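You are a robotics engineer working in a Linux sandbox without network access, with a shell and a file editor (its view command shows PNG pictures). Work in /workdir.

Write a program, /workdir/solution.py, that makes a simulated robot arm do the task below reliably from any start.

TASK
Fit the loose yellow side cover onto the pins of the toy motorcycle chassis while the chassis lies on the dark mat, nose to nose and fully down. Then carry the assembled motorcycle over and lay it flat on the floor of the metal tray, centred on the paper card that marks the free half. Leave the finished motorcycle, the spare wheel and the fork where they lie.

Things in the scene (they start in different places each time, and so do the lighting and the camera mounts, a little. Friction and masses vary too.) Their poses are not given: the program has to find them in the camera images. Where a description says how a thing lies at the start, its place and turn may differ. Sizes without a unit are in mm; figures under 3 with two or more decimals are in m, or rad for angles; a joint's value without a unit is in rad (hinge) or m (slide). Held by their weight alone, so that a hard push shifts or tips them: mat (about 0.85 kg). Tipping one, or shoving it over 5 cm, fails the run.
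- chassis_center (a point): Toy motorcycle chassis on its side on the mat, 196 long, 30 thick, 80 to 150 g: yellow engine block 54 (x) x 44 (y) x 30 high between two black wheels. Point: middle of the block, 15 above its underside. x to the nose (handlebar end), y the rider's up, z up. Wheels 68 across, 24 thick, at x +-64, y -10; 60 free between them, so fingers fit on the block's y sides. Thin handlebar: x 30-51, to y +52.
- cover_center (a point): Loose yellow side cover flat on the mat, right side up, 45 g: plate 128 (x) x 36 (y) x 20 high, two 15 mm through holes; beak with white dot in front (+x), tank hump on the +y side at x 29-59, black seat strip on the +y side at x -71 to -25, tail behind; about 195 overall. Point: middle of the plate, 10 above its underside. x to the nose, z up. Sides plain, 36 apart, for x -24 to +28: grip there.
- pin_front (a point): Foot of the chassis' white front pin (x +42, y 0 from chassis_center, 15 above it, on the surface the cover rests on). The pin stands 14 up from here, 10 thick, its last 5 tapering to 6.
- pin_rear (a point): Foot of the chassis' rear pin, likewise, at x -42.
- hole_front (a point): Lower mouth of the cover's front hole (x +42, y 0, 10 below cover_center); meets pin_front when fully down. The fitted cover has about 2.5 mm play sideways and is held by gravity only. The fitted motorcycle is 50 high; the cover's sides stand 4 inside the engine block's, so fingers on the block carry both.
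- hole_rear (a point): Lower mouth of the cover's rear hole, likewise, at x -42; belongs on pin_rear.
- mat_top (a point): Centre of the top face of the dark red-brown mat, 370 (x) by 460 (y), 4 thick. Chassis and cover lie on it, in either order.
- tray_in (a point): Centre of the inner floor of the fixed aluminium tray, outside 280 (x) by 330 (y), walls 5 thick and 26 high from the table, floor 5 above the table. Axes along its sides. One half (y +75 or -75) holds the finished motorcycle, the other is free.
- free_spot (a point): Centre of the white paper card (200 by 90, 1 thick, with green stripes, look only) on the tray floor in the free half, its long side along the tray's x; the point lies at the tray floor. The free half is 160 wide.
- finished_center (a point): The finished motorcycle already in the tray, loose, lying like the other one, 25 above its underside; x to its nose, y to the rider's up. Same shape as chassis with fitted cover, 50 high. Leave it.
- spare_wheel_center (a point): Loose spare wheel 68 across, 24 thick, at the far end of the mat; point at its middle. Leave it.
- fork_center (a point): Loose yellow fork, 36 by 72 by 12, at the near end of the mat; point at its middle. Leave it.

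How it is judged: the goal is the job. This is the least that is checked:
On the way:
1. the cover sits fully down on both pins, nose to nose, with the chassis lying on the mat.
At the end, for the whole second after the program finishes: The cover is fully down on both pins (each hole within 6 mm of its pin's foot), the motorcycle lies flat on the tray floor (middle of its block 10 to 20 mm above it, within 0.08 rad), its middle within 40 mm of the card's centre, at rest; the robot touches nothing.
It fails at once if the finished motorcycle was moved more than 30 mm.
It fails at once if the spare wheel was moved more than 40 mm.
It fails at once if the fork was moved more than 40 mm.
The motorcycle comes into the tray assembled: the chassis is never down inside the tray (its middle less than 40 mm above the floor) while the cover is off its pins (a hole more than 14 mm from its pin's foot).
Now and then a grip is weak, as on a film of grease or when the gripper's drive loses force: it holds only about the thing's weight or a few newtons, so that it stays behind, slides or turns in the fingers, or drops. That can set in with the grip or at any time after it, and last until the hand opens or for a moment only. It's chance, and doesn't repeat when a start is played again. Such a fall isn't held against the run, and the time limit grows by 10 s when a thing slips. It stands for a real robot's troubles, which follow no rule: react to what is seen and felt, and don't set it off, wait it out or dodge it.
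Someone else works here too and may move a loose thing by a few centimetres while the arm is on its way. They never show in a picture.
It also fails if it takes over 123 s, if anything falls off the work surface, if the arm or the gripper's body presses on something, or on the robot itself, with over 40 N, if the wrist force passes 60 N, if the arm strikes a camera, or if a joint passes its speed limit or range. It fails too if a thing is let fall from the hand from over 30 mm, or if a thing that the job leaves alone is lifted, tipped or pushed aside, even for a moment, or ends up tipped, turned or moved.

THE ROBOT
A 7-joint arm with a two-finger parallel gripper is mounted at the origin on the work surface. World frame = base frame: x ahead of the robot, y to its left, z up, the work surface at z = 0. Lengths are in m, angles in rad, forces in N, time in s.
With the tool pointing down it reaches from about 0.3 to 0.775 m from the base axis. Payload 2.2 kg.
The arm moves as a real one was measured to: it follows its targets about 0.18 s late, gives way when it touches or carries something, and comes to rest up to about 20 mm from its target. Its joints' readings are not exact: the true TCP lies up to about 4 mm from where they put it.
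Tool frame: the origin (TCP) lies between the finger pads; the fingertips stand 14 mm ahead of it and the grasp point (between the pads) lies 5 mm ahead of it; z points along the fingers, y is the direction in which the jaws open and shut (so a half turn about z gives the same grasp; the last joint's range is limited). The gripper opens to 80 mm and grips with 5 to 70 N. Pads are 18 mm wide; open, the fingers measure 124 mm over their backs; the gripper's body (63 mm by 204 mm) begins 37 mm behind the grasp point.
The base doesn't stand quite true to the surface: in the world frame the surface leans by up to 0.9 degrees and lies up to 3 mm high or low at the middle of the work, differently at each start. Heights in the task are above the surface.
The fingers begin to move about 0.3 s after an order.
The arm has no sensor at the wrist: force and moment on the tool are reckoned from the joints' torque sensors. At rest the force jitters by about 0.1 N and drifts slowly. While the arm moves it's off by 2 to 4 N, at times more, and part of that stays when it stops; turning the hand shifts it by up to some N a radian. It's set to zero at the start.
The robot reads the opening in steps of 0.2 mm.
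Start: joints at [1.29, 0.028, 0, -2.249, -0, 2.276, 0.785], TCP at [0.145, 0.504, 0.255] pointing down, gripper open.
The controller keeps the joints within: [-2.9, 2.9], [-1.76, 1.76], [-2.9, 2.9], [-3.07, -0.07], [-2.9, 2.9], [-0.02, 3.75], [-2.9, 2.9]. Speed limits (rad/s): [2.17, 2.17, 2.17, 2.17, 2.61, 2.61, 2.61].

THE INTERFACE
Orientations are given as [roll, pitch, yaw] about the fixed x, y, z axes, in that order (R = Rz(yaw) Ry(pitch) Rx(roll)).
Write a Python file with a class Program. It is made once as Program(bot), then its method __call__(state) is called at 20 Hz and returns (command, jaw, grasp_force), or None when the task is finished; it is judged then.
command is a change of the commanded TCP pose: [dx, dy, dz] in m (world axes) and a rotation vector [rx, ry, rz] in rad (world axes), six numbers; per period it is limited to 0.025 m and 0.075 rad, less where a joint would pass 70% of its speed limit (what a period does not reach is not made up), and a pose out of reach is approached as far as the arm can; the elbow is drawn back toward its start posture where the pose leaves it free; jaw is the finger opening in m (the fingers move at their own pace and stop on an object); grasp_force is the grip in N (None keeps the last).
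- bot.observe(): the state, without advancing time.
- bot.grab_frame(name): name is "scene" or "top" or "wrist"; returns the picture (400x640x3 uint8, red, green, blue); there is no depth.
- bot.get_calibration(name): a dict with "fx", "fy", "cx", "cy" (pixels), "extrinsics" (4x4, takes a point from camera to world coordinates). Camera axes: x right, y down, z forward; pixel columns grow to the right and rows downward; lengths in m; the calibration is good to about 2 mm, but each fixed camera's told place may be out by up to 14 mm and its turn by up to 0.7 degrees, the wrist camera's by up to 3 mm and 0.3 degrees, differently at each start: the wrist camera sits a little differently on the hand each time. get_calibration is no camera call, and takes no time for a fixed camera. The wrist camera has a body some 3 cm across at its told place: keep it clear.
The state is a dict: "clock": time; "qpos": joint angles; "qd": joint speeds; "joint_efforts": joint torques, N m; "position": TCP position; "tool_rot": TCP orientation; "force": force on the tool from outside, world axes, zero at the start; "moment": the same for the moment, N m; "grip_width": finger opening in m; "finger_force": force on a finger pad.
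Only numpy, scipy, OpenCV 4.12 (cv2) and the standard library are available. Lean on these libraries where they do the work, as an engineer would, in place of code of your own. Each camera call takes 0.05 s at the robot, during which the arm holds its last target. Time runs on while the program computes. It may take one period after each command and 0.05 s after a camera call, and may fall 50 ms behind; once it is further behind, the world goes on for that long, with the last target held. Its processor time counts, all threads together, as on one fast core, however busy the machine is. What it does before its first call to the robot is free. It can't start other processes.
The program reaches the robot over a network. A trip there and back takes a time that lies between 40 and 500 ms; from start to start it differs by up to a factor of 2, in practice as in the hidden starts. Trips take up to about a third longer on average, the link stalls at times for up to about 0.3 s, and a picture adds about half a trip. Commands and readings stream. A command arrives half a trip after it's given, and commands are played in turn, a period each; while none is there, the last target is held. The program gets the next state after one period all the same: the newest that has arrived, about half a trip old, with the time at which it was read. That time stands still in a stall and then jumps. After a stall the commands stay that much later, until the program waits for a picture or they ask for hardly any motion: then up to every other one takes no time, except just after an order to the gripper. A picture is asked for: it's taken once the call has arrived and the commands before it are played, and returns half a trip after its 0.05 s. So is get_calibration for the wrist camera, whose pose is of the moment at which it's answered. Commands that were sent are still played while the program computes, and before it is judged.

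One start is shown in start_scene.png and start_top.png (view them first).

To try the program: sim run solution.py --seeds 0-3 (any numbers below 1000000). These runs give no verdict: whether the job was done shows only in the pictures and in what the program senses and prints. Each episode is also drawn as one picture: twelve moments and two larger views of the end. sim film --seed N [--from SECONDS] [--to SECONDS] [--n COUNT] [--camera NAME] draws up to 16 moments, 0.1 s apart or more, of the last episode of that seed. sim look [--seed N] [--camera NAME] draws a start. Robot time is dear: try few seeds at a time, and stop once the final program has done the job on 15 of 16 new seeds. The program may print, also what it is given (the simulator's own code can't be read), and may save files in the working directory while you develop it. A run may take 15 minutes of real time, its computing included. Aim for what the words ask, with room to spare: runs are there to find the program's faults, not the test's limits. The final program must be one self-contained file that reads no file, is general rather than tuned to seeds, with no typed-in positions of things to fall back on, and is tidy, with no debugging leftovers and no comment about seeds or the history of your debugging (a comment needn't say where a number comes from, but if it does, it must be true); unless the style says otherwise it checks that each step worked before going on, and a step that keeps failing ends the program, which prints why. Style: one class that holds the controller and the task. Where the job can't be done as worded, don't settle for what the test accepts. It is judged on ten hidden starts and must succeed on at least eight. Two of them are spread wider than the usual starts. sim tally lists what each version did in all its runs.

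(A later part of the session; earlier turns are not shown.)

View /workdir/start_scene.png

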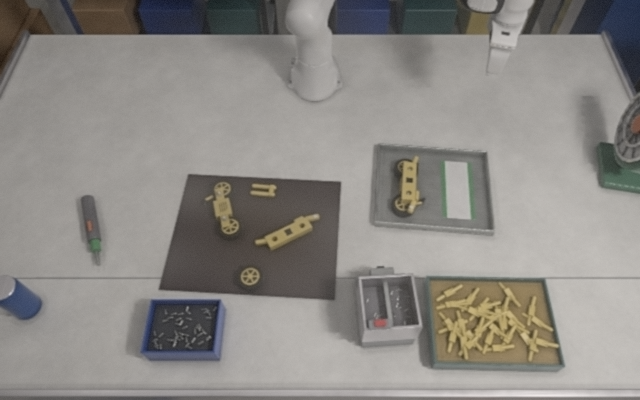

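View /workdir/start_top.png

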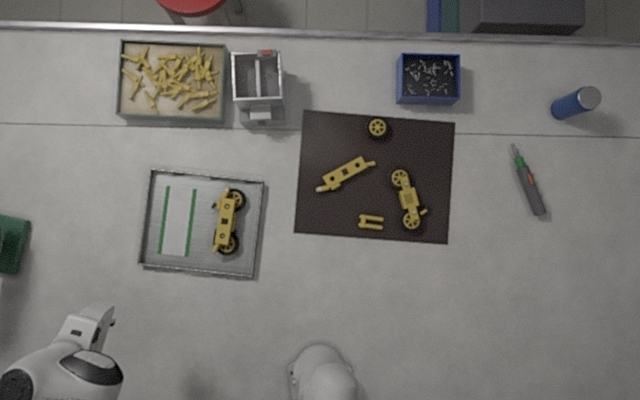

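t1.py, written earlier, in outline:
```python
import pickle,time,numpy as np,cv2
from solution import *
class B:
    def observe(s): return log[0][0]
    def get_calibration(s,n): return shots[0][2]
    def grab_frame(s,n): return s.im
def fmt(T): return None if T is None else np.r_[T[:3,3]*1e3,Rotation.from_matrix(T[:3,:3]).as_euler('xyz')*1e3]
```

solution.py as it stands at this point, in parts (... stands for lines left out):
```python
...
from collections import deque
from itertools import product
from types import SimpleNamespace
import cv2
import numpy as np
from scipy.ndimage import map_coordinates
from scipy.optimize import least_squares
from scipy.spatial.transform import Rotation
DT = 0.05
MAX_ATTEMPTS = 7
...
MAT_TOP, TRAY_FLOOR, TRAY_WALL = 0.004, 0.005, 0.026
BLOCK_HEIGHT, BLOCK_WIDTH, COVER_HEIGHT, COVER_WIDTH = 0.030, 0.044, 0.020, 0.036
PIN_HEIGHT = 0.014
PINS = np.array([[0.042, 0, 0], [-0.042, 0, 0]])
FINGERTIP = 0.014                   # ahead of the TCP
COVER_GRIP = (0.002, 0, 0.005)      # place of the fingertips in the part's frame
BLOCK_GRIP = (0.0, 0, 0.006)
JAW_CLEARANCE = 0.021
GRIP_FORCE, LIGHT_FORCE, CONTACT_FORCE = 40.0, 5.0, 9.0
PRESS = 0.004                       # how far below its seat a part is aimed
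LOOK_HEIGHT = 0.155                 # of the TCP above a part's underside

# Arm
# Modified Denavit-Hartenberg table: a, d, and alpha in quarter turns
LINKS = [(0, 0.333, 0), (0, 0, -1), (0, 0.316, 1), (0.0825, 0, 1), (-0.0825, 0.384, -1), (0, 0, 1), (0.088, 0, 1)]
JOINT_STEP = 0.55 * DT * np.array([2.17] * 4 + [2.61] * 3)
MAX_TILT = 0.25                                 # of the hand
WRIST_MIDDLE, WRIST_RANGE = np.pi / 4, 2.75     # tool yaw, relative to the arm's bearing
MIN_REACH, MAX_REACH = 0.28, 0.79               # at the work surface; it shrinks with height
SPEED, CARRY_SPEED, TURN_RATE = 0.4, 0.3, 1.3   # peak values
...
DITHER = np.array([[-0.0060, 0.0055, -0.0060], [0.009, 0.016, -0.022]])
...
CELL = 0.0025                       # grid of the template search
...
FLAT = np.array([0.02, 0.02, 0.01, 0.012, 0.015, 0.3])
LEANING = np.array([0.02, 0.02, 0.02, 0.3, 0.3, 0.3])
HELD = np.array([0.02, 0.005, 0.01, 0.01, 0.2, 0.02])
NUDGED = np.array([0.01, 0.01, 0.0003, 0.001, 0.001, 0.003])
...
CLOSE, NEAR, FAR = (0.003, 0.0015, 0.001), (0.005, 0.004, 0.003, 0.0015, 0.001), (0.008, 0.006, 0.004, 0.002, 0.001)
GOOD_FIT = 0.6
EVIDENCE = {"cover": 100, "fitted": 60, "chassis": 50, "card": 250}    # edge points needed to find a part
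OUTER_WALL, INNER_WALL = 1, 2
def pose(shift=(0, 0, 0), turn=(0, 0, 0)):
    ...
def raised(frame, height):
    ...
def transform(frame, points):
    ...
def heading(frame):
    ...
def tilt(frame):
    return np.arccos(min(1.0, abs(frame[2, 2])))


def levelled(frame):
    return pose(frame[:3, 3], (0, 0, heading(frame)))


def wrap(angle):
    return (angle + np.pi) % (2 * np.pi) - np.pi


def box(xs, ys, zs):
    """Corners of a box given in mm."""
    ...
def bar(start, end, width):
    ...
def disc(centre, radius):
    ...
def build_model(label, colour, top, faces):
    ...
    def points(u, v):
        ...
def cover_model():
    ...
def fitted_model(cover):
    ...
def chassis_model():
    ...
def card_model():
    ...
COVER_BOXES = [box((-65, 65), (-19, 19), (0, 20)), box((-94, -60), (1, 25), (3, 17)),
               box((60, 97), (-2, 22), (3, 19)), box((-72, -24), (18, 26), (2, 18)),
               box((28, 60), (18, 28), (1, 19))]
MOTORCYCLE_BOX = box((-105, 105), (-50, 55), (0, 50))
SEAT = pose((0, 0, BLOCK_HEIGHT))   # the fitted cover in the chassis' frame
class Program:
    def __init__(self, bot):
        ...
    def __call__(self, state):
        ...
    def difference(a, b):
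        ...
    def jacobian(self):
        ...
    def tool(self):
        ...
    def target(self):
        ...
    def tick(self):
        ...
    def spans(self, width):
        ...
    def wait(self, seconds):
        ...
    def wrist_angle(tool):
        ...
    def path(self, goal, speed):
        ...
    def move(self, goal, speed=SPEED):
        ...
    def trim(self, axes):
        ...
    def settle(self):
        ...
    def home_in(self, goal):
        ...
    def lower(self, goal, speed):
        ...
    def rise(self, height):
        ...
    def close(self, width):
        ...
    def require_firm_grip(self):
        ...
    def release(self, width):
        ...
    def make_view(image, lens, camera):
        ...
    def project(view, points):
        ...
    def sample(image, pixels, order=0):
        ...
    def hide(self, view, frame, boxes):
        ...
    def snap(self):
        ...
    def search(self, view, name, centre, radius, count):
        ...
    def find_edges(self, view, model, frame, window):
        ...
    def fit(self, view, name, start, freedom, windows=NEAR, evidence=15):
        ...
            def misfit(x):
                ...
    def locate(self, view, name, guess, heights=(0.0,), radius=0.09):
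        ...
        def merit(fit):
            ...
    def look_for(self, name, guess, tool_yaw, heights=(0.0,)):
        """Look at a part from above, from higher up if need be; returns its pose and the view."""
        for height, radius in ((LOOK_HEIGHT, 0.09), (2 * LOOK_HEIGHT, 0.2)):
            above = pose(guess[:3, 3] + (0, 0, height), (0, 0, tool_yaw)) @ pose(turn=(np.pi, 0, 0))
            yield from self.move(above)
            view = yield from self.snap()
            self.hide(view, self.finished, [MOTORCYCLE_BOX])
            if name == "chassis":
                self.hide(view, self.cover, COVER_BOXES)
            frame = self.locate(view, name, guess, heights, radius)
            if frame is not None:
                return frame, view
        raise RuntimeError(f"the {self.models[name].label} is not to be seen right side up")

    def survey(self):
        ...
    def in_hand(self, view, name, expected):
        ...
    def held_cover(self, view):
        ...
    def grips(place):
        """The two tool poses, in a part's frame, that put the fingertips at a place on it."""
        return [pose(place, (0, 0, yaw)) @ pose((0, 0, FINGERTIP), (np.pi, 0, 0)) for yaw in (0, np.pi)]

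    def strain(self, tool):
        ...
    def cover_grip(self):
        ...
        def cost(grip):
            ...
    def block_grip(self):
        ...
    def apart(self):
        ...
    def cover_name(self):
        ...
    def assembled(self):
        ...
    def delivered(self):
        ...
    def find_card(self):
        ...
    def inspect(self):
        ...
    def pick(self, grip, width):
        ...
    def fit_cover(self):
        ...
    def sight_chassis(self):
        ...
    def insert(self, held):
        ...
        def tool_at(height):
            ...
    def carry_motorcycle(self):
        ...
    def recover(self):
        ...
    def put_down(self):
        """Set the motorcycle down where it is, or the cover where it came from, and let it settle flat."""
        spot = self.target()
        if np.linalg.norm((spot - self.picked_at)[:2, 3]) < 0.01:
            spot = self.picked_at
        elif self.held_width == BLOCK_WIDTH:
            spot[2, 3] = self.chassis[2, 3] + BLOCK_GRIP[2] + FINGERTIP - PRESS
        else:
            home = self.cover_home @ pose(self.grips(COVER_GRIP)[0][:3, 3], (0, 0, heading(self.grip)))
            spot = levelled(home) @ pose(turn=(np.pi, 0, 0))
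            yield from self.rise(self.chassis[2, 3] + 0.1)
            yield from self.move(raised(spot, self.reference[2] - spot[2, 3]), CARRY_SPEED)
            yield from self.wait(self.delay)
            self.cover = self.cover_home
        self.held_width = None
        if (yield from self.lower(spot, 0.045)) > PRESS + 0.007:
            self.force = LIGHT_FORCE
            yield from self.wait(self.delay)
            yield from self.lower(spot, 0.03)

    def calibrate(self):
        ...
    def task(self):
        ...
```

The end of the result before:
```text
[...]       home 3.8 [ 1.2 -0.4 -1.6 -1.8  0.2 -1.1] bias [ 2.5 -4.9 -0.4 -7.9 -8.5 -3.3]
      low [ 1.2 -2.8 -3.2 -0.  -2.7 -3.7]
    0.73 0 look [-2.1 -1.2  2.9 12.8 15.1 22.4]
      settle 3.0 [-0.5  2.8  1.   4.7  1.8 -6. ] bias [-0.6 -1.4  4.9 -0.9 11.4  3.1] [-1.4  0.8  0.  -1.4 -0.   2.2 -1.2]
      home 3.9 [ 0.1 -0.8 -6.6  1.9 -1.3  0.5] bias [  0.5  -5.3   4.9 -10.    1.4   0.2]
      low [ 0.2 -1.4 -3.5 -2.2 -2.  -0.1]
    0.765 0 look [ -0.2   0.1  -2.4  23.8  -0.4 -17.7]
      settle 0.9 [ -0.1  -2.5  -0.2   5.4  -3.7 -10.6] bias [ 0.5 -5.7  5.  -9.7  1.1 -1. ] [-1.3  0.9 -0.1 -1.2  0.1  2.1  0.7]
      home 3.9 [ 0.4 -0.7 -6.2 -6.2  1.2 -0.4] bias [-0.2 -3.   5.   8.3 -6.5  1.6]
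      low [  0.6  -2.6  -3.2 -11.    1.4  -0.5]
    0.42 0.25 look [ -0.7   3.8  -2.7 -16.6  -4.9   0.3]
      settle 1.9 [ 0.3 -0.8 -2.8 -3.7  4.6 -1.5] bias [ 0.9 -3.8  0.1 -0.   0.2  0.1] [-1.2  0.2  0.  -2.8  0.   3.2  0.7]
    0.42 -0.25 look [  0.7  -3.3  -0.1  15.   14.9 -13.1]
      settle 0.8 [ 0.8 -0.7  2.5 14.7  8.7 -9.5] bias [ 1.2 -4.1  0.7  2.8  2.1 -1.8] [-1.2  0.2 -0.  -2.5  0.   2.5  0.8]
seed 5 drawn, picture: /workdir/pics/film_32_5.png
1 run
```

```bash
cd /workdir; python3 - <<'E'
s=open('solution.py').read()
def R(a,b):
    global s
    assert a in s,a
    s=s.replace(a,b)
R('''            home = self.cover_home @ pose(self.grips(COVER_GRIP)[0][:3, 3], (0, 0, heading(self.grip)))
            spot = levelled(home) @ pose(turn=(np.pi, 0, 0))
''','''            spot = levelled(self.cover_home) @ hand_at(COVER_GRIP, heading(self.grip))
''')
R('''        return [pose(place, (0, 0, yaw)) @ pose((0, 0, FINGERTIP), (np.pi, 0, 0)) for yaw in (0, np.pi)]''','''        return hand_at(place, 0), hand_at(place, np.pi)''')
R('''def wrap(angle):''','''def hand_at(place, yaw):
    """The tool pose that points down with the fingertips at a place."""
    return pose(place, (0, 0, yaw)) @ pose((0, 0, FINGERTIP), (np.pi, 0, 0))


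def wrap(angle):''')
R('''            above = pose(guess[:3, 3] + (0, 0, height), (0, 0, tool_yaw)) @ pose(turn=(np.pi, 0, 0))
            yield from self.move(above)''','''            yield from self.move(hand_at(guess[:3, 3] + (0, 0, height), tool_yaw))''')
R("LOOK_HEIGHT = 0.155                 # of the TCP","LOOK_HEIGHT = 0.145                 # of the fingertips")
open('solution.py','w').write(s)
E
cat > t6.py <<'E'
from t1 import *
import glob,collections
res=collections.defaultdict(list)
for f in glob.glob('d/run_*.pkl'):
  pics,_=pickle.load(open(f,'rb'))
  for k,r in enumerate(pics):
    for n in ('cover','fitted','chassis','card'):
        F=[x for x in r['fits'] if x[0]==n]
        if not F: continue
        held=r['st']['grip_width']<.05
        if held and (n!='chassis' or len(F)<3): continue
        T,q=max(F,key=lambda x:x[2])[1:3]
        if q<.6: continue
        v=P.make_view(r['im'],r['lens'],r['cam']);v.clear=r['fits'][0][4].copy()
        if n=='chassis':
            C=[x for x in r['fits'] if x[0] in('cover','fitted')]
            if C: P.hide(v,max(C,key=lambda x:x[2])[1],COVER_BOXES)
        s=P.find_edges(v,P.models[n],T,.001);res[n,held,bool(r['st']['position'][2]>.13)].append((round(s.weight[s.expected|s.hits].sum()),round(float(q),2),f[6:-4],k))
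for k,v in res.items(): print(k,len(v),sorted(v)[:5],'minq',sorted(x[1] for x in v)[:5])
E
OMP_NUM_THREADS=1 python3 t6.py; cat solution.py
```

```text
0.222611665725708 {'cover': 208, 'chassis': 483, 'card': 418, 'fitted': 139}
('card', False, True) 23 [(360, 1.0, '1653', 1), (361, 1.0, '3526', 1), (361, 1.0, '3698', 1), (372, 1.0, '8664', 1), (381, 0.98, '4903', 1)] minq [0.97, 0.98, 1.0, 1.0, 1.0]
('cover', False, True) 37 [(22, 0.8, '1164', 8), (22, 0.8, 'over16', 8), (40, 0.77, '1164', 10), (40, 0.77, 'over16', 10), (126, 0.78, 's2', 10)] minq [0.77, 0.77, 0.78, 0.78, 0.79]
('cover', False, False) 33 [(96, 0.9, '9230', 7), (97, 0.8, 's2', 11), (100, 0.81, 's2', 7), (101, 0.86, '1653', 3), (101, 0.92, '3565', 3)] minq [0.78, 0.79, 0.79, 0.8, 0.81]
('chassis', True, False) 35 [(25, 0.84, '1225', 8), (25, 0.88, '3698', 8), (25, 0.88, '3926', 14), (26, 0.88, '3526', 10), (144, 0.89, '8664', 4)] minq [0.78, 0.78, 0.78, 0.78, 0.78]
('fitted', False, True) 48 [(74, 0.85, '1164', 14), (74, 0.85, 'over16', 14), (81, 0.84, '8664', 6), (82, 0.85, '9333', 6), (84, 0.86, '3526', 6)] minq [0.8, 0.81, 0.83, 0.83, 0.83]
('chassis', False, True) 57 [(47, 1.0, '1653', 9), (51, 0.98, '3926', 12), (55, 1.0, '9333', 6), (62, 1.0, '1164', 14), (62, 1.0, 'over16', 14)] minq [0.66, 0.66, 0.69, 0.73, 0.77]
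('fitted', False, False) 31 [(60, 0.83, '8418', 7), (62, 0.7, '2154', 7), (62, 0.78, '8664', 7), (62, 0.81, '2219', 9), (64, 0.79, '3629', 7)] minq [0.7, 0.75, 0.78, 0.78, 0.78]
('chassis', False, False) 2 [(20, 0.95, '1164', 13), (20, 0.95, 'over16', 13)] minq [0.95, 0.95]
"""Fit the side cover onto the toy motorcycle and lay the motorcycle on the card in the tray.

The top camera gives rough places; the wrist camera measures each part by fitting a model of its
coloured faces. A part's frame has its origin in the middle of its underside, x to the nose, z up.
Poses are 4x4 matrices. The task is written as generators that yield once per control period; a
step that fails raises RuntimeError, whereupon the scene is looked over again and the work resumed.
"""
from collections import deque
from itertools import product
from types import SimpleNamespace

import cv2
import numpy as np
from scipy.ndimage import map_coordinates
from scipy.optimize import least_squares
from scipy.spatial.transform import Rotation

DT = 0.05
MAX_ATTEMPTS = 7

# Parts and hand (m, N)
MAT_TOP, TRAY_FLOOR, TRAY_WALL = 0.004, 0.005, 0.026
BLOCK_HEIGHT, BLOCK_WIDTH, COVER_HEIGHT, COVER_WIDTH = 0.030, 0.044, 0.020, 0.036
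PIN_HEIGHT = 0.014
PINS = np.array([[0.042, 0, 0], [-0.042, 0, 0]])
FINGERTIP = 0.014                   # ahead of the TCP
COVER_GRIP = (0.002, 0, 0.005)      # place of the fingertips in the part's frame
BLOCK_GRIP = (0.0, 0, 0.006)
JAW_CLEARANCE = 0.021
GRIP_FORCE, LIGHT_FORCE, CONTACT_FORCE = 40.0, 5.0, 9.0
PRESS = 0.004                       # how far below its seat a part is aimed
LOOK_HEIGHT = 0.145                 # of the fingertips above a part's underside

# Arm
# Modified Denavit-Hartenberg table: a, d, and alpha in quarter turns
LINKS = [(0, 0.333, 0), (0, 0, -1), (0, 0.316, 1), (0.0825, 0, 1), (-0.0825, 0.384, -1), (0, 0, 1), (0.088, 0, 1)]
JOINT_STEP = 0.55 * DT * np.array([2.17] * 4 + [2.61] * 3)
MAX_TILT = 0.25                                 # of the hand
WRIST_MIDDLE, WRIST_RANGE = np.pi / 4, 2.75     # tool yaw, relative to the arm's bearing
MIN_REACH, MAX_REACH = 0.28, 0.79               # at the work surface; it shrinks with height
SPEED, CARRY_SPEED, TURN_RATE = 0.4, 0.3, 1.3   # peak values
# Small 5 Hz shake that keeps the joints from sticking: radial, tangential, up; shift, then turn.
DITHER = np.array([[-0.0060, 0.0055, -0.0060], [0.009, 0.016, -0.022]])

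# Vision
CELL = 0.0025                       # grid of the template search
# How far a fit may stray from its start, as standard deviations of x, y, z and the turns about them
FLAT = np.array([0.02, 0.02, 0.01, 0.012, 0.015, 0.3])
LEANING = np.array([0.02, 0.02, 0.02, 0.3, 0.3, 0.3])
HELD = np.array([0.02, 0.005, 0.01, 0.01, 0.2, 0.02])
NUDGED = np.array([0.01, 0.01, 0.0003, 0.001, 0.001, 0.003])
# How far from the model's edges the picture's are sought, pass by pass
CLOSE, NEAR, FAR = (0.003, 0.0015, 0.001), (0.005, 0.004, 0.003, 0.0015, 0.001), (0.008, 0.006, 0.004, 0.002, 0.001)
GOOD_FIT = 0.6
EVIDENCE = {"cover": 100, "fitted": 60, "chassis": 50, "card": 250}    # edge points needed to find a part
OUTER_WALL, INNER_WALL = 1, 2


def pose(shift=(0, 0, 0), turn=(0, 0, 0)):
    matrix = np.eye(4)
    matrix[:3, :3] = Rotation.from_rotvec(turn).as_matrix()
    matrix[:3, 3] = shift
    return matrix


def raised(frame, height):
    return pose((0, 0, height)) @ frame


def transform(frame, points):
    return points @ frame[:3, :3].T + frame[:3, 3]


def heading(frame):
    return np.arctan2(frame[1, 0], frame[0, 0])


def tilt(frame):
    return np.arccos(min(1.0, abs(frame[2, 2])))


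def levelled(frame):
    return pose(frame[:3, 3], (0, 0, heading(frame)))


def hand_at(place, yaw):
    """The tool pose that points down with the fingertips at a place."""
    return pose(place, (0, 0, yaw)) @ pose((0, 0, FINGERTIP), (np.pi, 0, 0))


def wrap(angle):
    return (angle + np.pi) % (2 * np.pi) - np.pi


def box(xs, ys, zs):
    """Corners of a box given in mm."""
    return np.array(list(product(xs, ys, zs))) / 1000


def bar(start, end, width):
    """Outline of a strip between two points."""
    start, end = np.array(start, float), np.array(end, float)
    along = (end - start) / np.linalg.norm(end - start)
    side = np.array([-along[1], along[0]]) * width / 2
    return np.array([start + side, end + side, end - side, start - side])


def disc(centre, radius):
    angles = np.linspace(0, 2 * np.pi, 90, endpoint=False)
    return np.array(centre) + radius * np.c_[np.cos(angles), np.sin(angles)]


def build_model(label, colour, top, faces):
    """Paint a part as seen from above and derive its search templates, edges and test points.

    faces: (outline in mm, height in mm, kind), painted in order. Kinds: "flat" is a coloured face,
    "solid" one with coloured walls below its rim, "round" one with no sharp rim, and "blank" and
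    "bore" are gaps in the colour, without and with coloured walls.
    """
    per_mm, half = 8, 115
    size = 2 * half * per_mm + 1
    paint, height, wall, sharp = (np.zeros((size, size), np.uint8) for _ in range(4))
    height[:] = top
    for outline, z, kind in faces:
        polygon = [np.round((outline + half) * per_mm).astype(np.int32)]
        gap = kind in ("blank", "bore")
        cv2.fillPoly(paint, polygon, int(not gap))
        walled = {"solid": OUTER_WALL, "bore": INNER_WALL}.get(kind, 0)
        for layer, value in ((height, z), (wall, walled), (sharp, kind != "round")):
            cv2.fillPoly(layer, polygon, int(value))
            cv2.polylines(layer, polygon, True, int(value), 3)

    def points(u, v):
        return np.c_[u / per_mm - half, v / per_mm - half, height[v, u]] / 1000

    edges, normals, walls = [], [], []
    for contour in cv2.findContours(paint, cv2.RETR_LIST, cv2.CHAIN_APPROX_NONE)[0]:
        contour = contour[:, 0]
        ahead, behind = np.roll(contour, -10, 0) - contour, contour - np.roll(contour, 10, 0)
        along = (ahead + behind) / np.linalg.norm(ahead + behind, axis=1, keepdims=True)
        straight = np.linalg.norm(ahead - behind, axis=1) < 4
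        keep = np.flatnonzero(straight & (sharp[contour[:, 1], contour[:, 0]] > 0))[::2 * per_mm]
        u, v = contour[keep].T
        edges.append(points(u, v))
        normals.append(np.c_[-along[keep, 1], along[keep, 0], np.zeros(len(keep))])
        walls.append(wall[v, u])

    outside = cv2.distanceTransform(1 - paint, cv2.DIST_L2, 3) / per_mm
    inside = cv2.distanceTransform(paint, cv2.DIST_L2, 3) / per_mm
    signed = np.where(paint > 0, 1.0, np.where(outside < 9, -0.7, 0.0)).astype(np.float32)
    cells = int(2 * half / 1000 / CELL) + 1
    signed = cv2.resize(signed, (cells, cells), interpolation=cv2.INTER_AREA)
    middle = ((cells - 1) / 2,) * 2
    templates = [(np.radians(angle), cv2.warpAffine(signed, cv2.getRotationMatrix2D(middle, -angle, 1),
                                                    (cells, cells)) / np.abs(signed).sum())
                 for angle in range(0, 360, 5)]
    v, u = np.mgrid[0:size:3 * per_mm, 0:size:3 * per_mm].reshape(2, -1)
    body = inside[v, u] > 1.5
    limbs = body & (sharp[v, u] == 0)
    return SimpleNamespace(label=label, colour=colour, top=top / 1000, templates=templates,
                           edges=np.vstack(edges), normals=np.vstack(normals), walls=np.concatenate(walls),
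                           body=points(u[body], v[body]), limbs=limbs[body])


def cover_model():
    return build_model("cover", "yellow", 20, [
        (bar((-62, 9), (-90, 18), 11), 13, "round"), (bar((62, 13), (94, 6), 11), 13, "round"),
        (bar((30, 21), (58, 21), 9), 15, "round"), (bar((-64, 0), (64, 0), 36), 20, "solid"),
        (bar((-8.8, 0), (8.8, 0), 19.4), 20, "blank"),
        (disc((42, 0), 7.3), 20, "bore"), (disc((-42, 0), 7.3), 20, "bore")])


def fitted_model(cover):
    """The cover without the edges that can't be told from the engine block's when it lies above it."""
    keep = (cover.walls != OUTER_WALL) | (np.abs(cover.edges[:, 0]) > 0.036)
    kept = {name: getattr(cover, name)[keep] for name in ("edges", "normals", "walls")}
    return SimpleNamespace(**{**vars(cover), **kept})


def chassis_model():
    faces = [(bar((48, 23), (42, 42), 7), 16, "round")]
    for hub in np.array([[64, -10], [-64, -10]]):
        faces += [(disc(hub, 23.5), 25, "flat"), (disc(hub, 18.9), 25, "blank"), (disc(hub, 7), 25, "flat")]
        for angle in np.radians([0, 60, 120]):
            spoke = 21 * np.array([np.cos(angle), np.sin(angle)])
            faces.append((bar(hub - spoke, hub + spoke, 4.6), 25, "flat"))
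    faces += [(bar((-65, 0), (65, 0), 22.4), 30, "solid"), (bar((-27, 0), (27, 0), 44), 30, "solid")]
    faces += [(bar((-15, y), (15, y), 1.8), 30, "blank") for y in (6, 0, -6, -12)]
    return build_model("chassis", "yellow", 30, faces)


def card_model():
    return build_model("card", "green", 1, [(bar((-100, y), (100, y), 12), 1, "flat") for y in (39, -39)])


COVER_BOXES = [box((-65, 65), (-19, 19), (0, 20)), box((-94, -60), (1, 25), (3, 17)),
               box((60, 97), (-2, 22), (3, 19)), box((-72, -24), (18, 26), (2, 18)),
               box((28, 60), (18, 28), (1, 19))]
MOTORCYCLE_BOX = box((-105, 105), (-50, 55), (0, 50))
SEAT = pose((0, 0, BLOCK_HEIGHT))   # the fitted cover in the chassis' frame


class Program:
    def __init__(self, bot):
        cv2.setNumThreads(1)
        self.models = {"cover": cover_model(), "chassis": chassis_model(), "card": card_model()}
        self.models["fitted"] = fitted_model(self.models["cover"])
        self.bot = bot
        self.state = bot.observe()
        self.commanded = self.tool()
        self.reference = np.r_[self.state["position"], self.state["tool_rot"]]
        self.reference[3] %= 2 * np.pi
        self.jaw, self.force = COVER_WIDTH + JAW_CLEARANCE, GRIP_FORCE
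        self.grip = None            # the tool's pose in the cover's frame, as last gripped
        self.picked_at = None       # the tool's pose then
        self.held_width = None      # opening that the grip is watched against
        self.delay = 0.5            # from a command to its effect being read; measured at the start
        self.dithering, self.amplitude = False, 0.0
        self.bias = np.zeros(6)     # offset of the command that cancels the arm's sag
        self.errors, self.lifts = deque(maxlen=4), deque(maxlen=4)
        self.ticks = 0
        self.lens = self.mount = None
        self.cover = self.chassis = self.card = self.finished = self.cover_home = None
        self.steps = self.task()

    # ---------------------------------------------------------------- controller

    def __call__(self, state):
        self.state = state
        self.ticks += 1
        self.errors.append(self.difference(self.target(), self.tool()))
        self.lifts.append(state["force"][2])
        try:
            next(self.steps)
        except StopIteration:
            return None
        self.amplitude += np.clip(self.dithering - self.amplitude, -0.25, 0.35)
        bearing = Rotation.from_euler("z", np.arctan2(self.reference[1], self.reference[0]))
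        swing = self.amplitude if self.ticks % 4 < 2 else -self.amplitude
        offset = self.bias + swing * bearing.apply(DITHER).ravel()
        goal = self.target()
        goal[:3, :3] = Rotation.from_rotvec(offset[3:]).as_matrix() @ goal[:3, :3]
        goal[:3, 3] += offset[:3]
        command = self.difference(goal, self.commanded)
        # Stay inside the robot's own limits: what it cuts off would be lost without notice.
        joint_step = np.linalg.pinv(self.jacobian()) @ command
        command /= max(1.0, np.linalg.norm(command[:3]) / 0.024, np.linalg.norm(command[3:]) / 0.073,
                       np.max(np.abs(joint_step) / JOINT_STEP))
        self.commanded[:3, 3] += command[:3]
        self.commanded[:3, :3] = Rotation.from_rotvec(command[3:]).as_matrix() @ self.commanded[:3, :3]
        return command, self.jaw, self.force

    @staticmethod
    def difference(a, b):
        return np.r_[a[:3, 3] - b[:3, 3], Rotation.from_matrix(a[:3, :3] @ b[:3, :3].T).as_rotvec()]

    def jacobian(self):
        frame, columns = np.eye(4), []
        for (offset, length, twist), angle in zip(LINKS, self.state["qpos"]):
            frame = frame @ pose((offset, 0, 0), (twist * np.pi / 2, 0, 0)) @ pose((0, 0, length), (0, 0, angle))
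            axis = frame[:3, 2]
            columns.append(np.r_[np.cross(axis, self.state["position"] - frame[:3, 3]), axis])
        return np.transpose(columns)

    def tool(self):
        return pose(self.state["position"], Rotation.from_euler("xyz", self.state["tool_rot"]).as_rotvec())

    def target(self):
        return pose(self.reference[:3], Rotation.from_euler("xyz", self.reference[3:]).as_rotvec())

    def tick(self):
        """Let one period pass, watching the grip."""
        yield
        if self.held_width is not None and not self.spans(self.held_width):
            raise RuntimeError("the part slipped out of the grip")

    def spans(self, width):
        """Whether the fingers stand as on a part this wide, gripped square or a little askew."""
        return -0.003 < self.state["grip_width"] - width < 0.008

    def wait(self, seconds):
        for _ in range(int(np.ceil(seconds / DT))):
            yield from self.tick()

    @staticmethod
    def wrist_angle(tool):
        """How far the last joint stands from the middle of its range at this tool pose."""
        return wrap(heading(tool) - np.arctan2(tool[1, 3], tool[0, 3]) - WRIST_MIDDLE)

    def path(self, goal, speed):
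        """Smooth straight path of references to a tool pose, within reach and the last joint's range."""
        end = np.r_[goal[:3, 3], Rotation.from_matrix(goal[:3, :3]).as_euler("xyz")]
        bearing, radius = np.arctan2(end[1], end[0]), np.hypot(end[0], end[1])
< truncated lines 303-561 >
...stype(np.int32)), 1)
        dark = (view.brightness < 0.65 * np.median(view.brightness[bench > 0])) | view.mask["yellow"]
        dark = cv2.morphologyEx(dark * bench * view.clear, cv2.MORPH_OPEN, np.ones((9, 9), np.uint8))
        blobs = cv2.findContours(dark, cv2.RETR_EXTERNAL, cv2.CHAIN_APPROX_SIMPLE)[0]
        if not blobs:
            raise RuntimeError("the mat is not to be seen")
        mat = cv2.convexHull(max(blobs, key=cv2.contourArea))
        view.clear = cv2.fillConvexPoly(np.zeros_like(bench), mat, 1)
        u, v = cv2.minAreaRect(mat)[0]
        ray = view.from_world[:3, :3].T @ ((u - lens["cx"]) / lens["fx"], (v - lens["cy"]) / lens["fy"], 1)
        centre = view.eye + ray * (MAT_TOP - view.eye[2]) / ray[2]
        matches = [self.search(view, name, centre, 0.25, 8) for name in ("cover", "chassis")]
        pairs = [(a + b, cover, chassis) for (a, cover), (b, chassis) in product(*matches)
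                 if np.linalg.norm((cover - chassis)[:2, 3]) > 0.06]
        if not pairs:
            raise RuntimeError("the cover and the chassis are not to be seen on the mat")
        return card, *max(pairs, key=lambda pair: pair[0])[1:]

    def in_hand(self, view, name, expected):
        """A held part's pose in the tool frame; an error unless it sits about where it is expected."""
        fits = []
        square = wrap(2 * heading(expected)) / 2    # the turn with which the jaws may have squared it up
        for slide, pitch, yaw in ((0, 0, 0), (0.004, 0, 0), (-0.004, 0, 0), (0, 0.1, 0), (0, -0.1, 0),
                                  (0, 0, square / 2), (0, 0, square)):
            start = view.tool @ expected @ pose((0, 0, slide), (0, pitch, yaw))
            fits.append(self.fit(view, name, start, HELD))
            if fits[-1][1] > 0.75:
                break
        frame, quality = max(fits, key=lambda fit: fit[1])
        slip = np.linalg.inv(view.tool @ expected) @ frame
        if quality < GOOD_FIT or tilt(slip) > 0.15 or slip[2, 3] < -0.5 * self.models[name].top:
            raise RuntimeError("the part has slid or turned in the fingers")
        return np.linalg.inv(view.tool) @ frame

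    def held_cover(self, view):
        """The cover's pose in the tool frame; the cover is left out of the view from here on."""
        held = self.in_hand(view, "fitted", np.linalg.inv(self.grip))
        self.hide(view, view.tool @ held, COVER_BOXES)
        return held

    # ---------------------------------------------------------------- task

    @staticmethod
    def grips(place):
        """The two tool poses, in a part's frame, that put the fingertips at a place on it."""
        return hand_at(place, 0), hand_at(place, np.pi)

    def strain(self, tool):
        """Cost of a tool pose: the turn needed to get there, and far more for passing the joint's range."""
        angle = self.wrist_angle(tool)
        return abs(angle - self.wrist_angle(self.target())) + 100 * max(0.0, abs(angle) - WRIST_RANGE + 0.05)

    def cover_grip(self):
        """The grip on the cover with which the hand can also be turned to suit the chassis."""
        def cost(grip):
            first, second = self.cover @ grip, self.chassis @ grip
            return (self.strain(first) + abs(self.wrist_angle(second) - self.wrist_angle(first))
                    + 1000 * max(0.0, abs(self.wrist_angle(second)) - WRIST_RANGE + 0.05))
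        return min(self.grips(COVER_GRIP), key=cost)

    def block_grip(self):
        return min(self.grips(BLOCK_GRIP), key=lambda grip: self.strain(self.chassis @ grip))

    def apart(self):
        return np.linalg.norm((self.cover - self.chassis)[:2, 3])

    def cover_name(self):
        return "fitted" if self.apart() < 0.06 else "cover"

    def assembled(self):
        holes = transform(np.linalg.inv(self.chassis @ SEAT) @ self.cover, PINS) - PINS
        return np.linalg.norm(holes[:, :2], axis=1).max() < 0.005 and np.abs(holes[:, 2]).max() < 0.007

    def delivered(self):
        offset = np.linalg.inv(self.card) @ self.chassis
        return np.linalg.norm(offset[:2, 3]) < 0.02 and abs(offset[2, 3]) < 0.007 and tilt(offset) < 0.06

    def find_card(self):
        """Measure the card and the finished motorcycle beside it."""
        tool = min((self.card @ grip for grip in self.grips((0, 0, 0))), key=self.strain)
        for height in (0.18, 0.28):
            yield from self.move(tool @ pose((0.035, 0, -height)))
            view = yield from self.snap()
            card = self.locate(view, "card", self.card)
            if card is not None:
                break
        else:
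            raise RuntimeError("the card is not to be seen")
        shift = pose(np.r_[(card - self.card)[:2, 3], 0])    # the top camera's error, much the same on the mat
        self.card, self.cover, self.chassis = card, shift @ self.cover, shift @ self.chassis
        sides = [self.card @ pose((0, y, 0)) for y in (0.15, -0.15)]
        body = self.models["cover"].body + (0, 0, BLOCK_HEIGHT)
        self.finished = max(sides, key=lambda side: self.sample(
            view.mask["yellow"], self.project(view, transform(side, body))).sum())

    def inspect(self):
        """Measure the cover with an empty hand, and the chassis too if the cover lies over it."""
        yield from self.rise(self.chassis[2, 3] + 0.09)
        together = self.apart() < 0.03
        grip = self.block_grip() if together else self.cover_grip()
        guess = levelled(self.cover)
        guess[2, 3] = self.chassis[2, 3]
        heights = (0.0,) if self.cover_home is None else (BLOCK_HEIGHT, 0.0)
        self.cover, view = yield from self.look_for(self.cover_name(), guess, heading(guess @ grip), heights)
        if self.cover_home is None:
            self.cover_home = self.cover
            self.chassis[2, 3] = self.cover[2, 3]
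        elif together or self.apart() < 0.1:
            self.hide(view, self.cover, COVER_BOXES)
            beneath = self.cover @ np.linalg.inv(SEAT)
            chassis, quality = self.fit(view, "chassis", beneath, FLAT, NEAR, EVIDENCE["chassis"])
            if quality < 0.7:
                chassis = self.locate(view, "chassis", levelled(self.chassis))
            if chassis is None:
                chassis, _ = yield from self.look_for("chassis", self.chassis, self.reference[5])
            self.chassis = chassis

    def pick(self, grip, width):
        """Grip the cover, or the block below it, and ease it off its seat; the grip is a tool pose in the cover's frame."""
        self.jaw = width + JAW_CLEARANCE
        standoff = COVER_HEIGHT + 0.012 + FINGERTIP - grip[2, 3]
        if abs(self.wrist_angle(self.cover @ grip) - self.wrist_angle(self.target())) > 0.5:
            yield from self.move(raised(levelled(self.cover) @ grip, 0.1))
        yield from self.move(self.cover @ raised(grip, standoff), 0.25)
        yield from self.settle()
        view = yield from self.snap()
        cover = self.locate(view, self.cover_name(), self.cover, radius=0.05)
        if cover is None or np.abs(transform(cover, PINS) - transform(self.cover, PINS)).max() > 0.01:
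            raise RuntimeError("the part has been moved")
        self.cover = cover
        short = yield from self.lower(cover @ grip, 0.05)
        if short > 0.009:
            raise RuntimeError("the fingers met something on the way down")
        self.picked_at = self.target()
        self.grip = np.linalg.inv(cover) @ self.picked_at    # askew if the hand's range ran out
        yield from self.close(width)
        for _ in self.move(raised(self.picked_at, 0.015), 0.025):
            yield
            self.require_firm_grip()

    def fit_cover(self):
        yield from self.pick(self.cover_grip(), COVER_WIDTH)
        if self.apart() > 0.06 and tilt(self.cover) < 0.07:
            self.cover_home = self.cover
        for _ in range(3):
            held = yield from self.sight_chassis()
            if (yield from self.insert(held)):
                break
        else:
            raise RuntimeError("the cover does not go down on the pins")
        yield from self.release(COVER_WIDTH)
        self.cover = self.chassis @ SEAT
        yield from self.inspect()
        if not self.assembled():
            raise RuntimeError("the cover is not fully down on both pins")

    def sight_chassis(self):
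        """Measure the chassis from beside it, where the cover doesn't hide it; returns the cover's hold."""
        facing = np.sign(self.grip[0, 0])
        aside = pose((0.008 * facing, 0.078 * facing, PIN_HEIGHT + 0.024))
        beside = levelled(self.chassis) @ SEAT @ aside @ self.grip
        yield from self.rise(beside[2, 3])
        for viewpoint, radius in ((beside, 0.07), (beside @ pose((-0.01, -0.04, -0.08)), 0.15)):
            yield from self.move(viewpoint, CARRY_SPEED)
            view = yield from self.snap()
            held = self.held_cover(view)
            chassis = self.locate(view, "chassis", levelled(self.chassis), radius=radius)
            if chassis is not None:
                self.chassis = chassis
                if abs(self.wrist_angle(chassis @ self.grip)) > WRIST_RANGE:
                    raise RuntimeError("the hand cannot be turned to suit the chassis")
                return held
        raise RuntimeError("the chassis is not to be seen")

    def insert(self, held):
        """Line the held cover up by the wheel that still shows, and lower it; tells whether it went down."""
        def tool_at(height):
            return self.chassis @ raised(SEAT, height) @ np.linalg.inv(held)

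        yield from self.move(tool_at(PIN_HEIGHT + 0.02))
        view = yield from self.snap()
        held = self.held_cover(view)
        chassis, quality = self.fit(view, "chassis", self.chassis, NUDGED, CLOSE)
        if quality < GOOD_FIT:
            print("The chassis is not under the cover; looking again.")
            return False
        self.chassis = chassis
        yield from self.home_in(tool_at(PIN_HEIGHT + 0.003))
        short = yield from self.lower(tool_at(-PRESS), 0.025)
        if short > PRESS + 0.009:
            print("The cover rests on the pins' tips; looking again.")
            return False
        return True

    def carry_motorcycle(self):
        grip = self.block_grip()
        yield from self.pick(np.linalg.inv(SEAT) @ grip, BLOCK_WIDTH)
        place = min((self.card @ pose(turn=(0, 0, yaw)) for yaw in (0, np.pi)),
                    key=lambda frame: self.strain(frame @ grip))

        # Clear the tray's wall, or the finished motorcycle if that is on the way.
        way = np.linspace(self.chassis[:3, 3], place[:3, 3], 20)
        crosses = np.linalg.norm(way - self.finished[:3, 3], axis=1).min() < 0.12
        obstacle = BLOCK_HEIGHT + COVER_HEIGHT if crosses else TRAY_WALL - TRAY_FLOOR
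        above = raised(place @ grip, obstacle + 0.025 + max(0.0, self.chassis[2, 3] - place[2, 3]))
        yield from self.rise(above[2, 3])
        view = yield from self.snap()
        self.require_firm_grip()
        self.hide(view, view.tool @ np.linalg.inv(self.grip) @ pose((0, 0, 0.002)), COVER_BOXES)
        held = self.in_hand(view, "chassis", np.linalg.inv(grip))
        grip[:3, 3] -= (grip @ held)[:3, 3]
        yield from self.move(above, CARRY_SPEED)
        yield from self.move(raised(place @ grip, 0.03), 0.15)
        yield from self.settle()
        short = yield from self.lower(raised(place @ grip, -2 * PRESS), 0.04)
        if short > 2 * PRESS + 0.007:
            raise RuntimeError("the motorcycle touches down too early")
        yield from self.release(BLOCK_WIDTH)
        self.cover, self.chassis = place @ SEAT, place
        yield from self.inspect()
        if not (self.assembled() and self.delivered()):
            raise RuntimeError("the motorcycle does not lie flat on the card")

    def recover(self):
        """Put down whatever is still in the hand, and note where the parts are to be looked for."""
        was_held, self.held_width = self.held_width, None
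        if was_held is not None:
            self.cover = levelled(self.tool() @ np.linalg.inv(self.grip))
            self.cover[2, 3] = self.chassis[2, 3]
            if was_held == BLOCK_WIDTH:
                self.chassis = self.cover.copy()
            yield from self.wait(0.3)
            # Fingers that slide off the block may catch the cover alone.
            self.held_width = next((width for width in (was_held, COVER_WIDTH) if self.spans(width)), None)
        if self.held_width is not None:
            yield from self.put_down()
        yield from self.release(np.clip(self.state["grip_width"], COVER_WIDTH, BLOCK_WIDTH))

    def put_down(self):
        """Set the motorcycle down where it is, or the cover where it came from, and let it settle flat."""
        spot = self.target()
        if np.linalg.norm((spot - self.picked_at)[:2, 3]) < 0.01:
            spot = self.picked_at
        elif self.held_width == BLOCK_WIDTH:
            spot[2, 3] = self.chassis[2, 3] + BLOCK_GRIP[2] + FINGERTIP - PRESS
        else:
            spot = levelled(self.cover_home) @ hand_at(COVER_GRIP, heading(self.grip))
            yield from self.rise(self.chassis[2, 3] + 0.1)
            yield from self.move(raised(spot, self.reference[2] - spot[2, 3]), CARRY_SPEED)
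            yield from self.wait(self.delay)
            self.cover = self.cover_home
        self.held_width = None
        if (yield from self.lower(spot, 0.045)) > PRESS + 0.007:
            self.force = LIGHT_FORCE
            yield from self.wait(self.delay)
            yield from self.lower(spot, 0.03)

    def calibrate(self):
        """Read the wrist camera's place on the hand, and time the link while doing so."""
        self.bot.get_calibration("wrist")
        asked = self.bot.observe()["clock"]
        self.lens = self.bot.get_calibration("wrist")
        self.state = self.bot.observe()
        self.mount = np.linalg.inv(self.tool()) @ np.array(self.lens["extrinsics"])
        self.delay = np.clip(self.state["clock"] - asked, 0.05, 0.65) + 0.3

    def task(self):
        self.calibrate()
        for attempt in range(MAX_ATTEMPTS):
            try:
                if attempt:
                    yield from self.recover()
                if self.card is None:
                    self.card, self.cover, self.chassis = self.survey()
                if self.finished is None:
                    yield from self.find_card()
                yield from self.inspect()
                if not self.assembled():
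                    yield from self.fit_cover()
                if not self.delivered():
                    yield from self.carry_motorcycle()
                print("Done: the assembled motorcycle lies on the card.")
                return
            except RuntimeError as setback:
                reason = str(setback)
                print(f"Setback at {self.state['clock']:.0f} s: {reason}.")
        print(f"Giving up after {MAX_ATTEMPTS} attempts: {reason}.")
```

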